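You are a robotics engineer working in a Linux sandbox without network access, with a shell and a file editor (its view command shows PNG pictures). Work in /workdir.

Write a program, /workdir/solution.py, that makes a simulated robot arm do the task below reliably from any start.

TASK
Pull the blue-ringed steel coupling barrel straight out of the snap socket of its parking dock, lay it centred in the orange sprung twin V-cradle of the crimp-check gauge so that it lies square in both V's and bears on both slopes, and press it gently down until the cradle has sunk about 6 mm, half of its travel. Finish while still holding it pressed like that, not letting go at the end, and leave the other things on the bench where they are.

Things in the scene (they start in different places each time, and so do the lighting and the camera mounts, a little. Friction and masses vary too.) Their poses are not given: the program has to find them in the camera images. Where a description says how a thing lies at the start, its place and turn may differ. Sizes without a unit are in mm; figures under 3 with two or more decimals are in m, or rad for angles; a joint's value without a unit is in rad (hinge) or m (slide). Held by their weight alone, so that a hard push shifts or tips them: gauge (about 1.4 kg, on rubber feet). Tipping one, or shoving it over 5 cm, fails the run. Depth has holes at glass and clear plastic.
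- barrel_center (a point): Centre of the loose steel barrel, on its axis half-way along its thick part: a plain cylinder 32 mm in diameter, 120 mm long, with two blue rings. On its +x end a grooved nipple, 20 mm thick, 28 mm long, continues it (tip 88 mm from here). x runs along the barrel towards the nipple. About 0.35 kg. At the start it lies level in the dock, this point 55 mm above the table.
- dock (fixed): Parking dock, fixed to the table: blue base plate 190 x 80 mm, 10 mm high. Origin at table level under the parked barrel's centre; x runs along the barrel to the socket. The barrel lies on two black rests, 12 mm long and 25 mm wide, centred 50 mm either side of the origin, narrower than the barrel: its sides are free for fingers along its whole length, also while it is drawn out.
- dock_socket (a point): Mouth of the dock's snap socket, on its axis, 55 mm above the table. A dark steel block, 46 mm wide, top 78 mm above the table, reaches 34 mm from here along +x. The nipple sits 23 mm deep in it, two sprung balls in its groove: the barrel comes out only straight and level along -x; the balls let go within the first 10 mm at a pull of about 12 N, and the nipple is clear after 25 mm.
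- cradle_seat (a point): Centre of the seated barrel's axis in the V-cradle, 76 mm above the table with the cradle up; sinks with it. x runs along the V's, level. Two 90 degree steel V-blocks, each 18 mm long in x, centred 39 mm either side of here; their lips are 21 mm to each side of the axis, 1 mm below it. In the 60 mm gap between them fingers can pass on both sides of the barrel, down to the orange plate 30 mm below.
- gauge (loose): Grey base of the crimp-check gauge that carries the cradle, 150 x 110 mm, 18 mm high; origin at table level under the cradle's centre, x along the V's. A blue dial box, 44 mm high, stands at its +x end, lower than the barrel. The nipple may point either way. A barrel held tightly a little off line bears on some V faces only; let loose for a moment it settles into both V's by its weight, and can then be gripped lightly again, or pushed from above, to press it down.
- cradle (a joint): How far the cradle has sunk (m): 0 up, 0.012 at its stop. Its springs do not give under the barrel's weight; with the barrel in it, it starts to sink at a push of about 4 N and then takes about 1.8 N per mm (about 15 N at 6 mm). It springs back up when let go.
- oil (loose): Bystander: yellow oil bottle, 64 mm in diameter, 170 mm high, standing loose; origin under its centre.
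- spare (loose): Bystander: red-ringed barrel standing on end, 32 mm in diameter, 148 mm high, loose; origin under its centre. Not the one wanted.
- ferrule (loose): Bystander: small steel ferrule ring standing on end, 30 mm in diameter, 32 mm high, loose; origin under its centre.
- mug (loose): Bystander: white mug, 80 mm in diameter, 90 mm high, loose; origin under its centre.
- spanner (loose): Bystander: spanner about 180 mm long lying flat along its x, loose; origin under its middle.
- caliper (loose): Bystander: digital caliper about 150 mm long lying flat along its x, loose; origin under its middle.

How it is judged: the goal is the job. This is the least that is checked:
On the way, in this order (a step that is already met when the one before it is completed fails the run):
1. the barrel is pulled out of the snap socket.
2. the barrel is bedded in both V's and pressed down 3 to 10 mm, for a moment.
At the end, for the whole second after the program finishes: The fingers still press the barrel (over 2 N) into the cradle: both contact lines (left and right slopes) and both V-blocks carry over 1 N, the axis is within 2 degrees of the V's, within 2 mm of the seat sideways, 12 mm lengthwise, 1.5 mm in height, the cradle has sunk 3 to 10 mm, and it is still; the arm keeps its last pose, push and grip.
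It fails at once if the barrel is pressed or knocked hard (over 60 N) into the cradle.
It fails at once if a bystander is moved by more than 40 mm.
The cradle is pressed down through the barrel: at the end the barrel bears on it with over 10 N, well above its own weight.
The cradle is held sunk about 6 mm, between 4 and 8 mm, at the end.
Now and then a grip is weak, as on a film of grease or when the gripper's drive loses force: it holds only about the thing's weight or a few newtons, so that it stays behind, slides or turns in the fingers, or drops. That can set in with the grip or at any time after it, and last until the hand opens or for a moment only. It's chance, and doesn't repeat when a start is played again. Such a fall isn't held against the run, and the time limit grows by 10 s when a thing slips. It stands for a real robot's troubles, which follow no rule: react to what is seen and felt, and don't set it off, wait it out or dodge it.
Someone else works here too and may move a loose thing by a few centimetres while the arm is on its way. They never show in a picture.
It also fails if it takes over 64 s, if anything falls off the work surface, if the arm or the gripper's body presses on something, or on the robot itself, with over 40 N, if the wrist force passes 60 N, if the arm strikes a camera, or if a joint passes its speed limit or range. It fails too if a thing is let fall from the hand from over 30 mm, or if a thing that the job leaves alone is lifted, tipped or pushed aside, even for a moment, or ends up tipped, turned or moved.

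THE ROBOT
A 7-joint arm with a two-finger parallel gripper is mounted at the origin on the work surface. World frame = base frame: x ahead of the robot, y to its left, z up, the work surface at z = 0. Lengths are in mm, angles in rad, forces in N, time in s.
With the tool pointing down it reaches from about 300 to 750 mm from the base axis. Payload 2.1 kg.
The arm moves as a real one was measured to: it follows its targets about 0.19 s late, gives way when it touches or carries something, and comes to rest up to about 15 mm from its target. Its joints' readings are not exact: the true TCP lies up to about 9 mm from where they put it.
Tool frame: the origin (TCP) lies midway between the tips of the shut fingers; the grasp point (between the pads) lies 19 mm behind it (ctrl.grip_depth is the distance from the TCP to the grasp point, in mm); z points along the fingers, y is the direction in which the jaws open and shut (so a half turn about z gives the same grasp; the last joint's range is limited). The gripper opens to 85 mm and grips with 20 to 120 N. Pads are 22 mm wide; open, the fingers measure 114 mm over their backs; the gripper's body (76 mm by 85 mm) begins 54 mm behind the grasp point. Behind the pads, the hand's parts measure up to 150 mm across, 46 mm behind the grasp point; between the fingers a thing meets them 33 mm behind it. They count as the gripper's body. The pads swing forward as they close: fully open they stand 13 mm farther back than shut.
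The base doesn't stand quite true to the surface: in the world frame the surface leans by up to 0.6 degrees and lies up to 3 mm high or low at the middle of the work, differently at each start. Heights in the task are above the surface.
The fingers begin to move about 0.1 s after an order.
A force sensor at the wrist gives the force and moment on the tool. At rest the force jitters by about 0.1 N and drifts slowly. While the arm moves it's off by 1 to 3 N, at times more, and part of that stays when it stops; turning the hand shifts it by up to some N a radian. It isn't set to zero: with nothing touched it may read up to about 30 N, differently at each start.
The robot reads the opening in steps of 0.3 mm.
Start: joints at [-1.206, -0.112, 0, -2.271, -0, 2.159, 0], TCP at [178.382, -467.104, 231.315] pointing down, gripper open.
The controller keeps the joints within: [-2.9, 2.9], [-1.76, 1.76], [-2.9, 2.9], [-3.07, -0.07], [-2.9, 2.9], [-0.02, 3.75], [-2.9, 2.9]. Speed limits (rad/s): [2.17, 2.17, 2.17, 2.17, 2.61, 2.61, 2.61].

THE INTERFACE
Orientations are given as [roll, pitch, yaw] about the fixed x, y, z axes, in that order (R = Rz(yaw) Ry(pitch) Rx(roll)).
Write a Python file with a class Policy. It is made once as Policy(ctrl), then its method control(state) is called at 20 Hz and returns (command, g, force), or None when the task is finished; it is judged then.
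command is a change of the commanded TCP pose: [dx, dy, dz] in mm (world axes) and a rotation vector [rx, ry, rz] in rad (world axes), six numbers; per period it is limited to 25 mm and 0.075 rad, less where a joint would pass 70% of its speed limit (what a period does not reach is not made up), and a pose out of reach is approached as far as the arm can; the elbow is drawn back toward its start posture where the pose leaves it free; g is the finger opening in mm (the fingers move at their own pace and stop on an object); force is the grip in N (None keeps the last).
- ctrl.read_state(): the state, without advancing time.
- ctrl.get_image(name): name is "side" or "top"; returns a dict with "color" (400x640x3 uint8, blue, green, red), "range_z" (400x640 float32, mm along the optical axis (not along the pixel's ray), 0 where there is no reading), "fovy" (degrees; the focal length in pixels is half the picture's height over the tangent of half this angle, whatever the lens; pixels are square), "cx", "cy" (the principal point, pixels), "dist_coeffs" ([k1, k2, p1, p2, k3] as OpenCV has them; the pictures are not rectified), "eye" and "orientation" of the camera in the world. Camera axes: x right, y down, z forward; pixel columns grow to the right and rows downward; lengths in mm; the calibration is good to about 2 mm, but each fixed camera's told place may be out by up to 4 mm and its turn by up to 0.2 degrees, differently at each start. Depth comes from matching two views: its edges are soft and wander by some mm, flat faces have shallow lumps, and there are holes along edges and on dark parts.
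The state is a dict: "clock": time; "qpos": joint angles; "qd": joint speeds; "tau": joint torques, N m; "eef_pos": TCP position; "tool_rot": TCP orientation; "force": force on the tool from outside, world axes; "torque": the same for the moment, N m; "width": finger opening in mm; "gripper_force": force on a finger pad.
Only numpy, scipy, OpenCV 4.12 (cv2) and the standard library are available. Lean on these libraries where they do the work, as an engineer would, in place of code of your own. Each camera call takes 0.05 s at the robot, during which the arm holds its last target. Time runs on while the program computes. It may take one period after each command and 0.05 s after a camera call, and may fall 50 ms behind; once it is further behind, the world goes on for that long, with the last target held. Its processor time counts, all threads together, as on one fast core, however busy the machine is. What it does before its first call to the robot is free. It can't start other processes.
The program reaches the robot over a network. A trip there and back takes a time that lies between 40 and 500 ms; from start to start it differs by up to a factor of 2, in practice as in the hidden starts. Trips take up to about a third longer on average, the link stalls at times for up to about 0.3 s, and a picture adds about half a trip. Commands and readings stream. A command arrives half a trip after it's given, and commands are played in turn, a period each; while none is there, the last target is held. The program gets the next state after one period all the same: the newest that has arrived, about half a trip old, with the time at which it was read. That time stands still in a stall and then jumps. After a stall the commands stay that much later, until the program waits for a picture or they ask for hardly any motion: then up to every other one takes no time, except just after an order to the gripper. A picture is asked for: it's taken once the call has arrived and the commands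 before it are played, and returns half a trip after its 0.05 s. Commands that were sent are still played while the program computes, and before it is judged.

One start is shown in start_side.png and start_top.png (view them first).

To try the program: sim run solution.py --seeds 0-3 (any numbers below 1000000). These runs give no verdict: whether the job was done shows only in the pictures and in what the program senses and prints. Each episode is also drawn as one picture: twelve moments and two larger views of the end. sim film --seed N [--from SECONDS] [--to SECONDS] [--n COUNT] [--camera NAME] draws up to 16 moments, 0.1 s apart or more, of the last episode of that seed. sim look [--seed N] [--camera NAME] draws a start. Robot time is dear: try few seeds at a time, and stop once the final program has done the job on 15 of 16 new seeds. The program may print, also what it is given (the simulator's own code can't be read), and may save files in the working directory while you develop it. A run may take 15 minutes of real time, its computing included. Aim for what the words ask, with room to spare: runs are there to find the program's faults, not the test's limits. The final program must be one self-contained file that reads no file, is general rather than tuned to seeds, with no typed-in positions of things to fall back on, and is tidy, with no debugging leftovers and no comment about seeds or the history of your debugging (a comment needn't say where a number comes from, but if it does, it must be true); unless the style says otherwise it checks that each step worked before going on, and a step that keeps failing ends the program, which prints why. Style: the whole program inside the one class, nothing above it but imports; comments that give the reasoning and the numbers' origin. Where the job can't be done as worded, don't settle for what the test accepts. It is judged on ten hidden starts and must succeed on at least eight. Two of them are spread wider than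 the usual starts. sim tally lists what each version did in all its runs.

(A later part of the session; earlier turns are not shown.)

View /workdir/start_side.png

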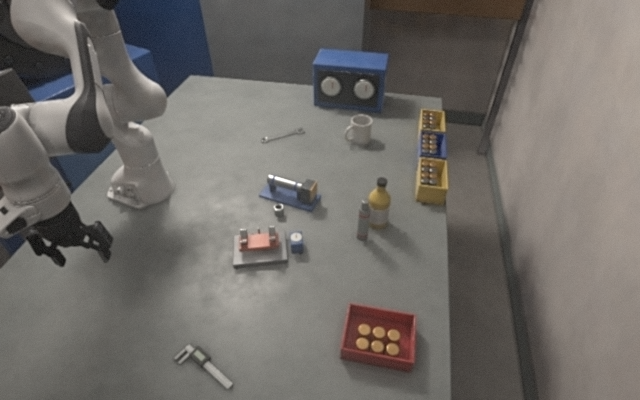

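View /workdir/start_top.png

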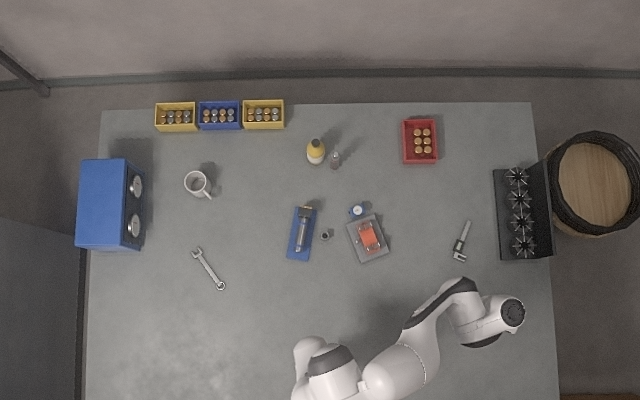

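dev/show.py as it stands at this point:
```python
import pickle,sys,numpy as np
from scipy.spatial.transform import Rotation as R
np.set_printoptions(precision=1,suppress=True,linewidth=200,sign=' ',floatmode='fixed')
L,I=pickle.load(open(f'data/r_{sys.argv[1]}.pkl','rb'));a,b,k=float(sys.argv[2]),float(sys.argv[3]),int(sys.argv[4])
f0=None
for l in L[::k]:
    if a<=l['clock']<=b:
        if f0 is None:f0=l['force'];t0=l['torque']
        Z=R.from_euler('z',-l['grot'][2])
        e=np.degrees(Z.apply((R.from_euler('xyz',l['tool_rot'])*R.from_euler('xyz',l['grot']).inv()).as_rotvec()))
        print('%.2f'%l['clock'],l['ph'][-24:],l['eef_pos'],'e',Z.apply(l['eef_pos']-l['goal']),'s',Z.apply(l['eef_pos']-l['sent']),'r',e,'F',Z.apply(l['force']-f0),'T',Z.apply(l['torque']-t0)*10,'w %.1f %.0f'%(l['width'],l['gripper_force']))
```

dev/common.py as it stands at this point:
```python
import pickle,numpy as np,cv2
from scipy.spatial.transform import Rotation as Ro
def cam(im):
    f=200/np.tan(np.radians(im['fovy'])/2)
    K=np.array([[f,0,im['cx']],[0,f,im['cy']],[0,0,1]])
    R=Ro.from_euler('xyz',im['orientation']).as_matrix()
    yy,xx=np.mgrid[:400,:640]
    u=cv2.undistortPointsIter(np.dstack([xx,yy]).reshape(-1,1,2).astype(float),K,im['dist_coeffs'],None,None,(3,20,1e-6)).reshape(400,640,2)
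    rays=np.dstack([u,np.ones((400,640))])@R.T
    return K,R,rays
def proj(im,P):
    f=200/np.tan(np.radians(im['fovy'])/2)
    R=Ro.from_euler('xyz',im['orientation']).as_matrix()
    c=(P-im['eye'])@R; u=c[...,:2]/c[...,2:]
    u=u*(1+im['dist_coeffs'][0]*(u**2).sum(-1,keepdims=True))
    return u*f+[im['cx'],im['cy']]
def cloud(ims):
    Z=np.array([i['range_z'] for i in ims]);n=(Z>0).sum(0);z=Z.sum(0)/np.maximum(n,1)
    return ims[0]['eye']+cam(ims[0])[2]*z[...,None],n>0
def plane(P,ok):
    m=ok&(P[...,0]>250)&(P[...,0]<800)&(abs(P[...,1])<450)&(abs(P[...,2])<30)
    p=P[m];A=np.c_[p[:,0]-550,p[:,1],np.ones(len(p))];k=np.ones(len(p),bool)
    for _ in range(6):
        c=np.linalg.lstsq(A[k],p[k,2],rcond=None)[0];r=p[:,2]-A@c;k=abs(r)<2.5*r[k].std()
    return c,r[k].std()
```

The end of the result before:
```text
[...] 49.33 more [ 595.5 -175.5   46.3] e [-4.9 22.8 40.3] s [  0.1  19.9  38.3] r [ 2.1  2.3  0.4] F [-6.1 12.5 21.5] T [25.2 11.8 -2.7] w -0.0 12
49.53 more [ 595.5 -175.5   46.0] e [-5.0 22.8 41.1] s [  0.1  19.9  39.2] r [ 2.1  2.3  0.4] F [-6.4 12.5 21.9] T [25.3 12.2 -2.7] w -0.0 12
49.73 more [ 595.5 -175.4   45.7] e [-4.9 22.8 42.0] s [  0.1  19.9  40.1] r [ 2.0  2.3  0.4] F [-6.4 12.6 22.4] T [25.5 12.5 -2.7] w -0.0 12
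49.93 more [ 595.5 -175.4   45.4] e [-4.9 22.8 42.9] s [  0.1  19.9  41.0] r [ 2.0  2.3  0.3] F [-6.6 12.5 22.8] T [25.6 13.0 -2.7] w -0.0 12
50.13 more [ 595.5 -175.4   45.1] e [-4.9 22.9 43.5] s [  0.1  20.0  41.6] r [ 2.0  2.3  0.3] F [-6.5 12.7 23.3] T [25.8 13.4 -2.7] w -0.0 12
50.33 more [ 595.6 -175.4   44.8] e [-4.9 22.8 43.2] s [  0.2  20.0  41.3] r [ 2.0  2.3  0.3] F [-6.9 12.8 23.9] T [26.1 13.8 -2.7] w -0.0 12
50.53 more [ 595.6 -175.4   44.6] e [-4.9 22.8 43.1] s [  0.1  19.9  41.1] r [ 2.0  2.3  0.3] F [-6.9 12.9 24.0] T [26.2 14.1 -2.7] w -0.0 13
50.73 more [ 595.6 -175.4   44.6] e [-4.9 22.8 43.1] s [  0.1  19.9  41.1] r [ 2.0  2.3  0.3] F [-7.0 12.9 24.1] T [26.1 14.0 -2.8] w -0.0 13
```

```bash
cd /workdir; python3 dev/show.py 02341679 23.5 28.2 5 | cut -c1-150; cat > dev/v5.py <<'E'
import sys;sys.path.insert(0,'dev')
from common import *
L,I=pickle.load(open('data/r_02341679.pkl','rb'))
S=[(i,ph,im) for n,i,ph,im in I if n=='side'];tiles=[]
for a,b in list(zip(S[::2],S[1::2]))[1:9]:
    l=L[a[0]];P,ok=cloud([a[2],b[2]]);col=a[2]['color'];u=proj(a[2],l['eef_pos']).astype(int)
    t=[cv2.resize(col[u[1]-50:u[1]+40,u[0]-45:u[0]+45],(320,320),interpolation=cv2.INTER_CUBIC)]
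    q=Ro.from_euler('xyz',l['tool_rot']).inv().apply(P[ok]-l['eef_pos']);c=col[ok];m=(abs(q)<80).all(1)
    for ax in(0,1):
        im=np.full((320,320,3),(190,230,190),np.uint8)
        for g in range(0,320,40): cv2.line(im,(g,0),(g,320),(160,200,160) if g!=160 else (0,0,255));cv2.line(im,(0,g),(320,g),(160,200,160) if g!=160 else (0,0,255))
        for p,k in zip(q[m],c[m]): cv2.circle(im,(int(160+2*p[ax]),int(160+2*p[2])),1,k.tolist(),-1)
        t.append(im)
    tiles.append(np.hstack(t))
cv2.imwrite('pics/z.png',np.hstack([np.vstack(tiles[:4]),np.vstack(tiles[4:])]))
E
python3 dev/v5.py
```

View /workdir/pics/z.png

View /workdir/pics/film_7_0.png

```text
23.73 touch [ 605.8 -196.1   80.0] e [ 0.1  0.2  4.1] s [-3.5  2.9 -4.2] r [-0.1 -0.2 -0.2] F [ 0.0  0.0  0.0] T [ 0.0  0.0  0.0] w 30.4 59
23.98 touch [ 605.1 -195.9   78.5] e [-0.6  0.6  5.1] s [-4.2  3.3 -3.2] r [-0.1 -0.2 -0.2] F [ 0.2  0.2 -0.3] T [-0.0  0.1 -0.0] w 30.4 60
24.06 touch [ 605.0 -195.9   78.0] e [-0.6  0.7  7.1] s [-4.2  3.4 -1.1] r [-0.1 -0.2 -0.2] F [ 0.2  0.2 -0.7] T [ 0.0 -0.0  0.0] w 30.4 60
24.48 touch [ 604.9 -195.9   75.1] e [-0.8  0.7  6.6] s [-4.4  3.4 -1.6] r [-0.1 -0.2 -0.2] F [ 0.2 -0.0 -0.1] T [-0.0  0.1 -0.1] w 30.4 59
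24.73 touch [ 605.0 -195.9   73.7] e [-0.7  0.7  7.7] s [-4.3  3.3 -0.5] r [-0.1 -0.2 -0.2] F [-0.4  0.4  0.2] T [ 0.1  0.1 -0.1] w 30.4 60
24.98 touch [ 605.1 -196.5   71.4] e [-0.7  0.1  8.0] s [-4.3  2.8 -0.2] r [-0.2 -0.3 -0.2] F [ 0.0 -0.2  0.4] T [-0.9  0.2  0.2] w 30.4 60
25.23 touch [ 605.3 -197.6   70.2] e [-0.8 -1.1  9.2] s [-4.4  1.6  1.0] r [-0.3 -0.3 -0.2] F [ 0.1 -0.7  0.9] T [-1.7  0.7  0.4] w 30.4 60
25.48 touch [ 605.6 -198.8   68.9] e [-0.8 -2.2 10.5] s [-4.4  0.4  2.3] r [-0.4 -0.4 -0.2] F [ 0.2 -0.8  1.7] T [-2.8  0.8  0.3] w 30.4 60
25.73 touch [ 605.9 -199.9   67.7] e [-0.7 -3.4 11.7] s [-4.3 -0.7  3.5] r [-0.6 -0.4 -0.2] F [-0.1 -1.1  2.8] T [-3.6  1.0  0.5] w 30.4 60
25.98 touch [ 606.3 -201.0   66.5] e [-0.7 -4.6 13.0] s [-4.3 -1.9  4.8] r [-0.7 -0.5 -0.2] F [ 0.0 -1.7  3.4] T [-4.7  1.2  0.6] w 30.4 60
26.23 touch [ 606.6 -202.2   65.2] e [-0.7 -5.8 14.3] s [-4.3 -3.1  6.1] r [-0.8 -0.6 -0.2] F [-0.1 -2.3  3.5] T [-5.7  1.5  0.7] w 30.4 60
26.48 touch [ 606.9 -203.3   64.1] e [-0.6 -7.0 15.6] s [-4.2 -4.3  7.4] r [-0.9 -0.7 -0.2] F [-0.1 -2.8  4.0] T [-6.8  1.7  0.8] w 30.4 60
26.73 touch [ 607.0 -203.6   63.7] e [-0.6 -7.2 17.8] s [-4.1 -4.6  9.5] r [-1.0 -0.7 -0.2] F [-0.8 -2.4  5.4] T [-5.8  3.1  1.3] w 30.4 60
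26.92 touch [ 607.0 -203.6   63.6] e [-0.6 -7.3 18.6] s [-4.2 -4.6 10.4] r [-1.0 -0.7 -0.1] F [-1.2 -2.2  6.5] T [-5.2  3.9  1.8] w 30.4 60
27.23 touch [ 607.1 -203.7   63.2] e [-0.5 -7.4 18.3] s [-4.1 -4.7 10.0] r [-1.1 -0.7 -0.1] F [-1.4 -1.7  7.7] T [-4.5  5.0  2.1] w 30.4 60
27.48 open [ 607.2 -203.7   62.9] e [-0.4 -7.4 17.9] s [-4.0 -4.8  9.7] r [-1.1 -0.7 -0.1] F [-1.5 -1.7  8.3] T [-4.4  5.1  2.2] w 30.4 60
27.73 open [ 607.2 -202.4   61.3] e [-0.1 -6.1 16.4] s [-3.7 -3.4  8.1] r [-1.0 -0.7 -0.1] F [-0.0 -0.1  3.8] T [ 0.3 -0.3  0.0] w 42.4 0
27.98 open [ 606.9 -197.4   53.5] e [ 0.8 -1.2  8.5] s [-2.8  1.5  0.3] r [-0.7 -0.5 -0.1] F [-0.1  0.2  3.3] T [ 0.5 -0.4  0.0] w 50.0 0
```

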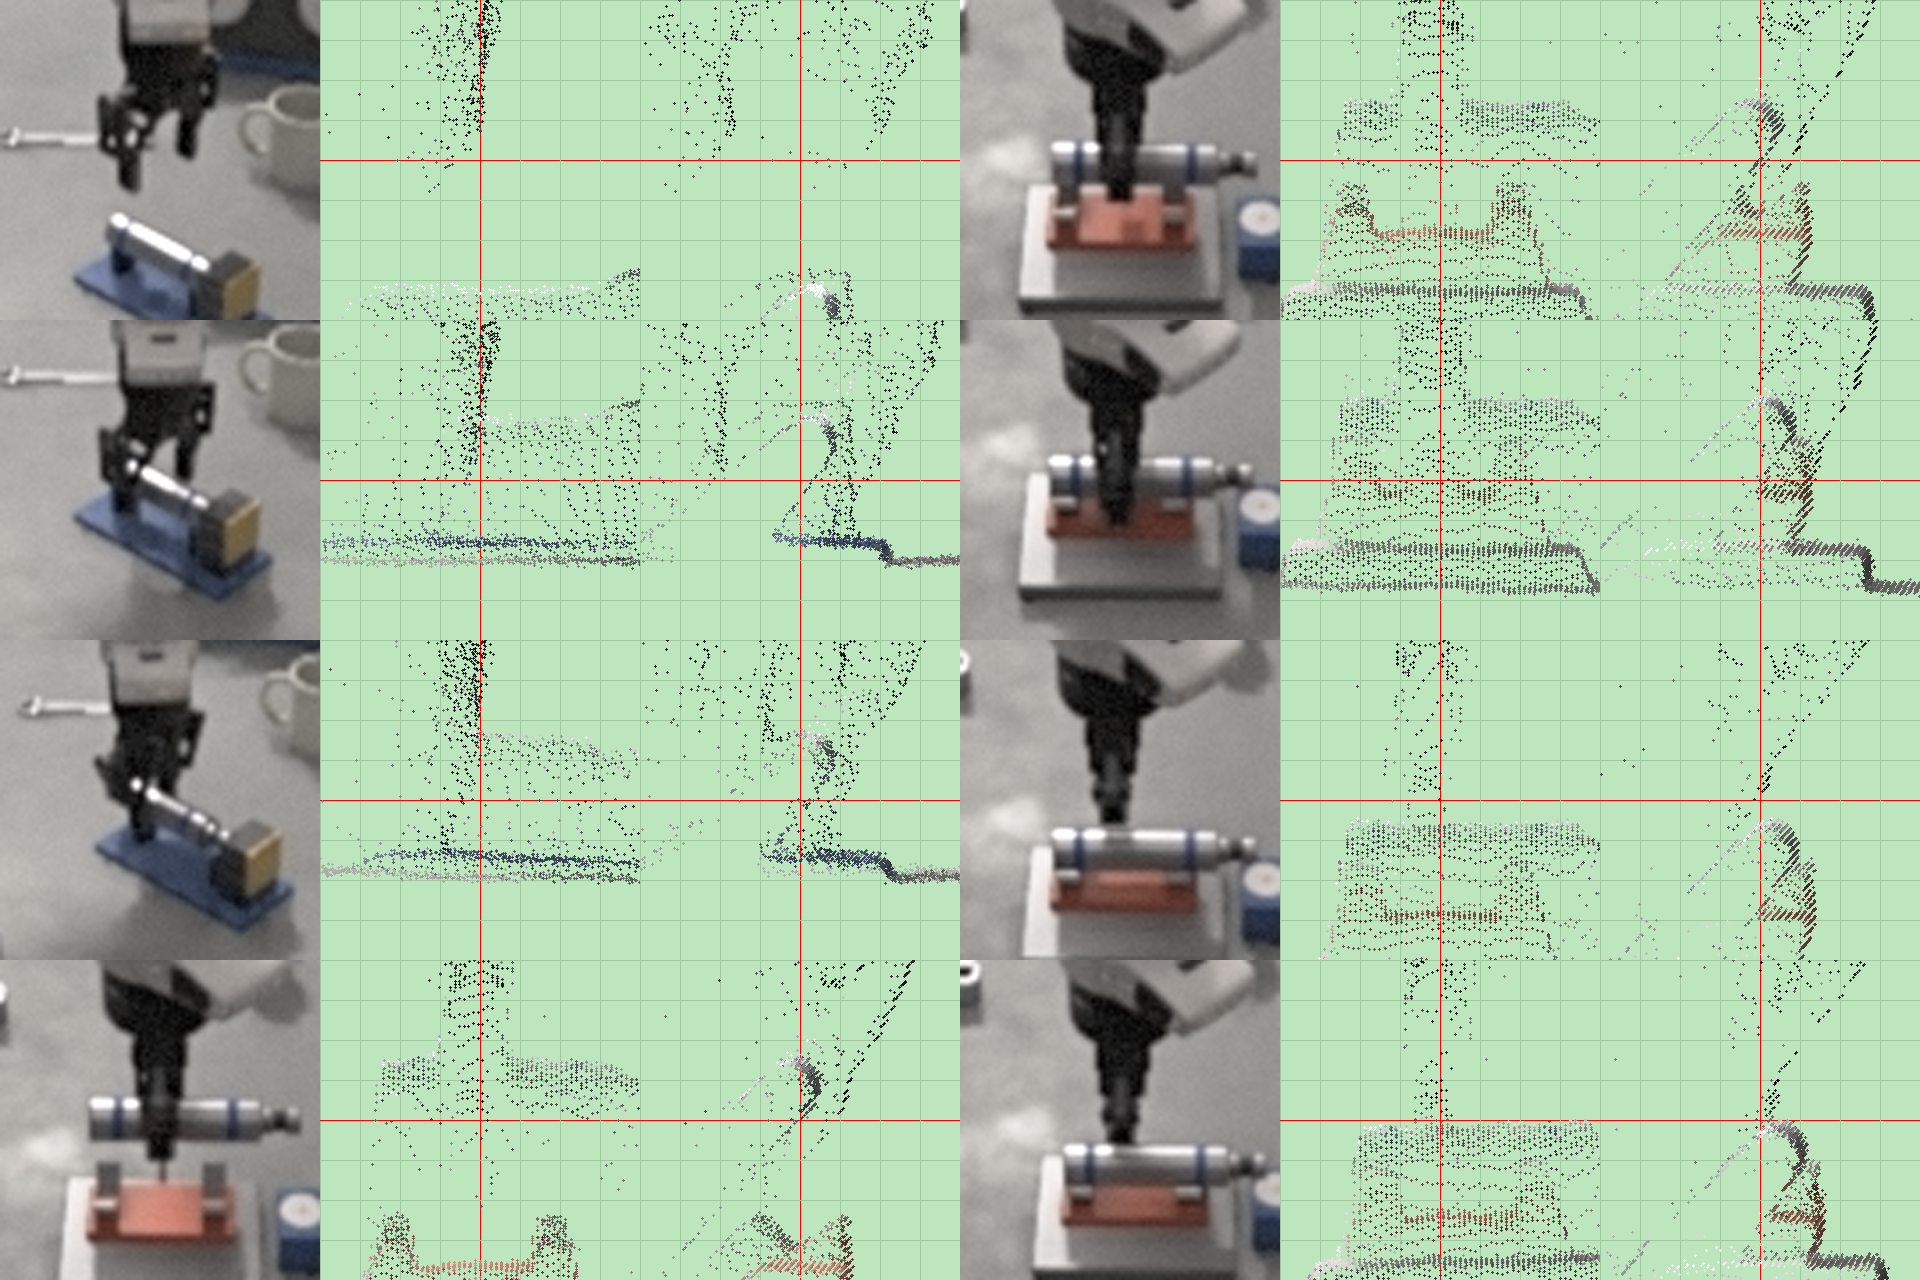

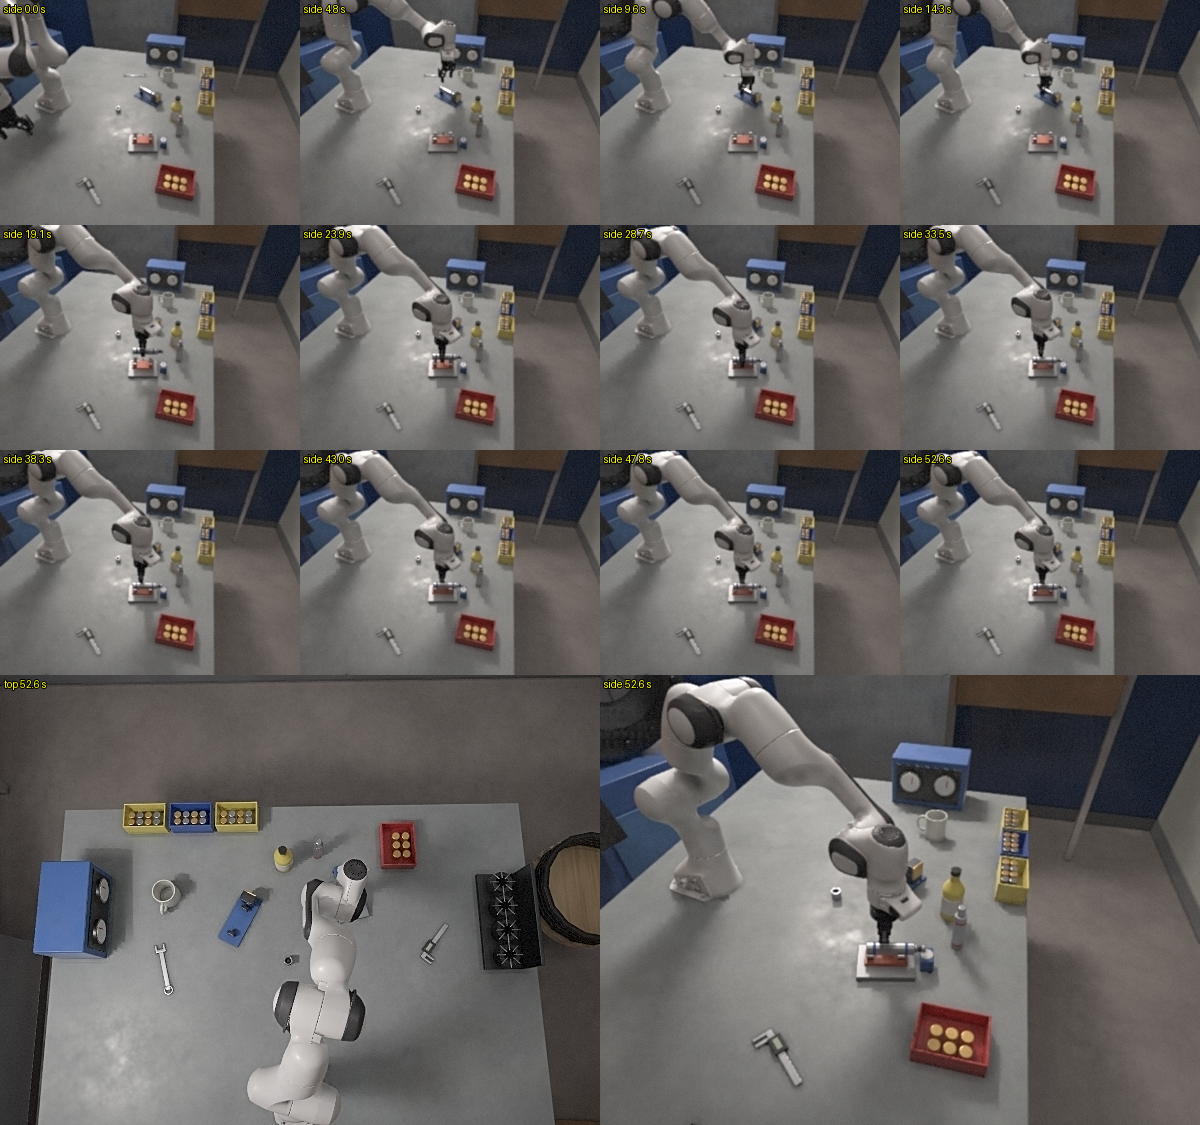

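```bash
cd /workdir; cat > dev/v6.py <<'E'
import sys;sys.path.insert(0,'dev')
from common import *
L,I=pickle.load(open('data/r_02341679.pkl','rb'))
S=[(i,ph,im) for n,i,ph,im in I if n=='side']
ims=[np.full((700,700,3),(190,230,190),np.uint8) for _ in range(2)]
for a,b in list(zip(S[::2],S[1::2]))[:8]:
    l=L[a[0]];P,ok=cloud([a[2],b[2]]);col=a[2]['color'];z=np.linalg.norm(P-a[2]['eye'],axis=2).astype(np.float32)
    g=cv2.dilate(z,np.ones((3,3)))-cv2.erode(np.where(ok,z,1e4).astype(np.float32),np.ones((3,3)))
    q=Ro.from_euler('xyz',l['tool_rot']).inv().apply(P[ok]-l['eef_pos']);c=col[ok];m=(abs(q[:,:2])<160).all(1)&(q[:,2]<0)&(g[ok]<40)
    k=m&(q[:,0]>60)&(q[:,2]<-90);print(a[1],k.sum(),np.percentile(q[k],[1,99],axis=0).round() if k.any() else '')
    for ax in(0,1):
        for p,k in zip(q[m],c[m]): cv2.circle(ims[ax],(int(350+2*p[ax]),int(680+2*p[2])),1,k.tolist(),-1)
for im in ims:
    for g in range(0,700,100): cv2.line(im,(g+50,0),(g+50,700),(0,0,255));cv2.line(im,(0,680-g),(700,680-g),(0,0,255))
cv2.imwrite('pics/z.png',np.hstack(ims))
E
python3 dev/v6.py
```

View /workdir/pics/z.png

```text
 23 [[  60.   10. -202.]
 [  64.   18. -183.]]
go 64 [[  60.   25. -206.]
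 [  75.   60. -183.]]
down 46 [[  60.   28. -206.]
 [  73.   61. -187.]]
pull 26 [[  60.   36. -204.]
 [  68.   54. -189.]]
carry 79 [[  60.    4. -203.]
 [  75.   56. -166.]]
lower 65 [[  60.   23. -202.]
 [  73.   55. -177.]]
open 53 [[  61.   24. -203.]
 [  72.   57. -166.]]
open 65 [[  61.    8. -201.]
 [  71.   56. -172.]]
```

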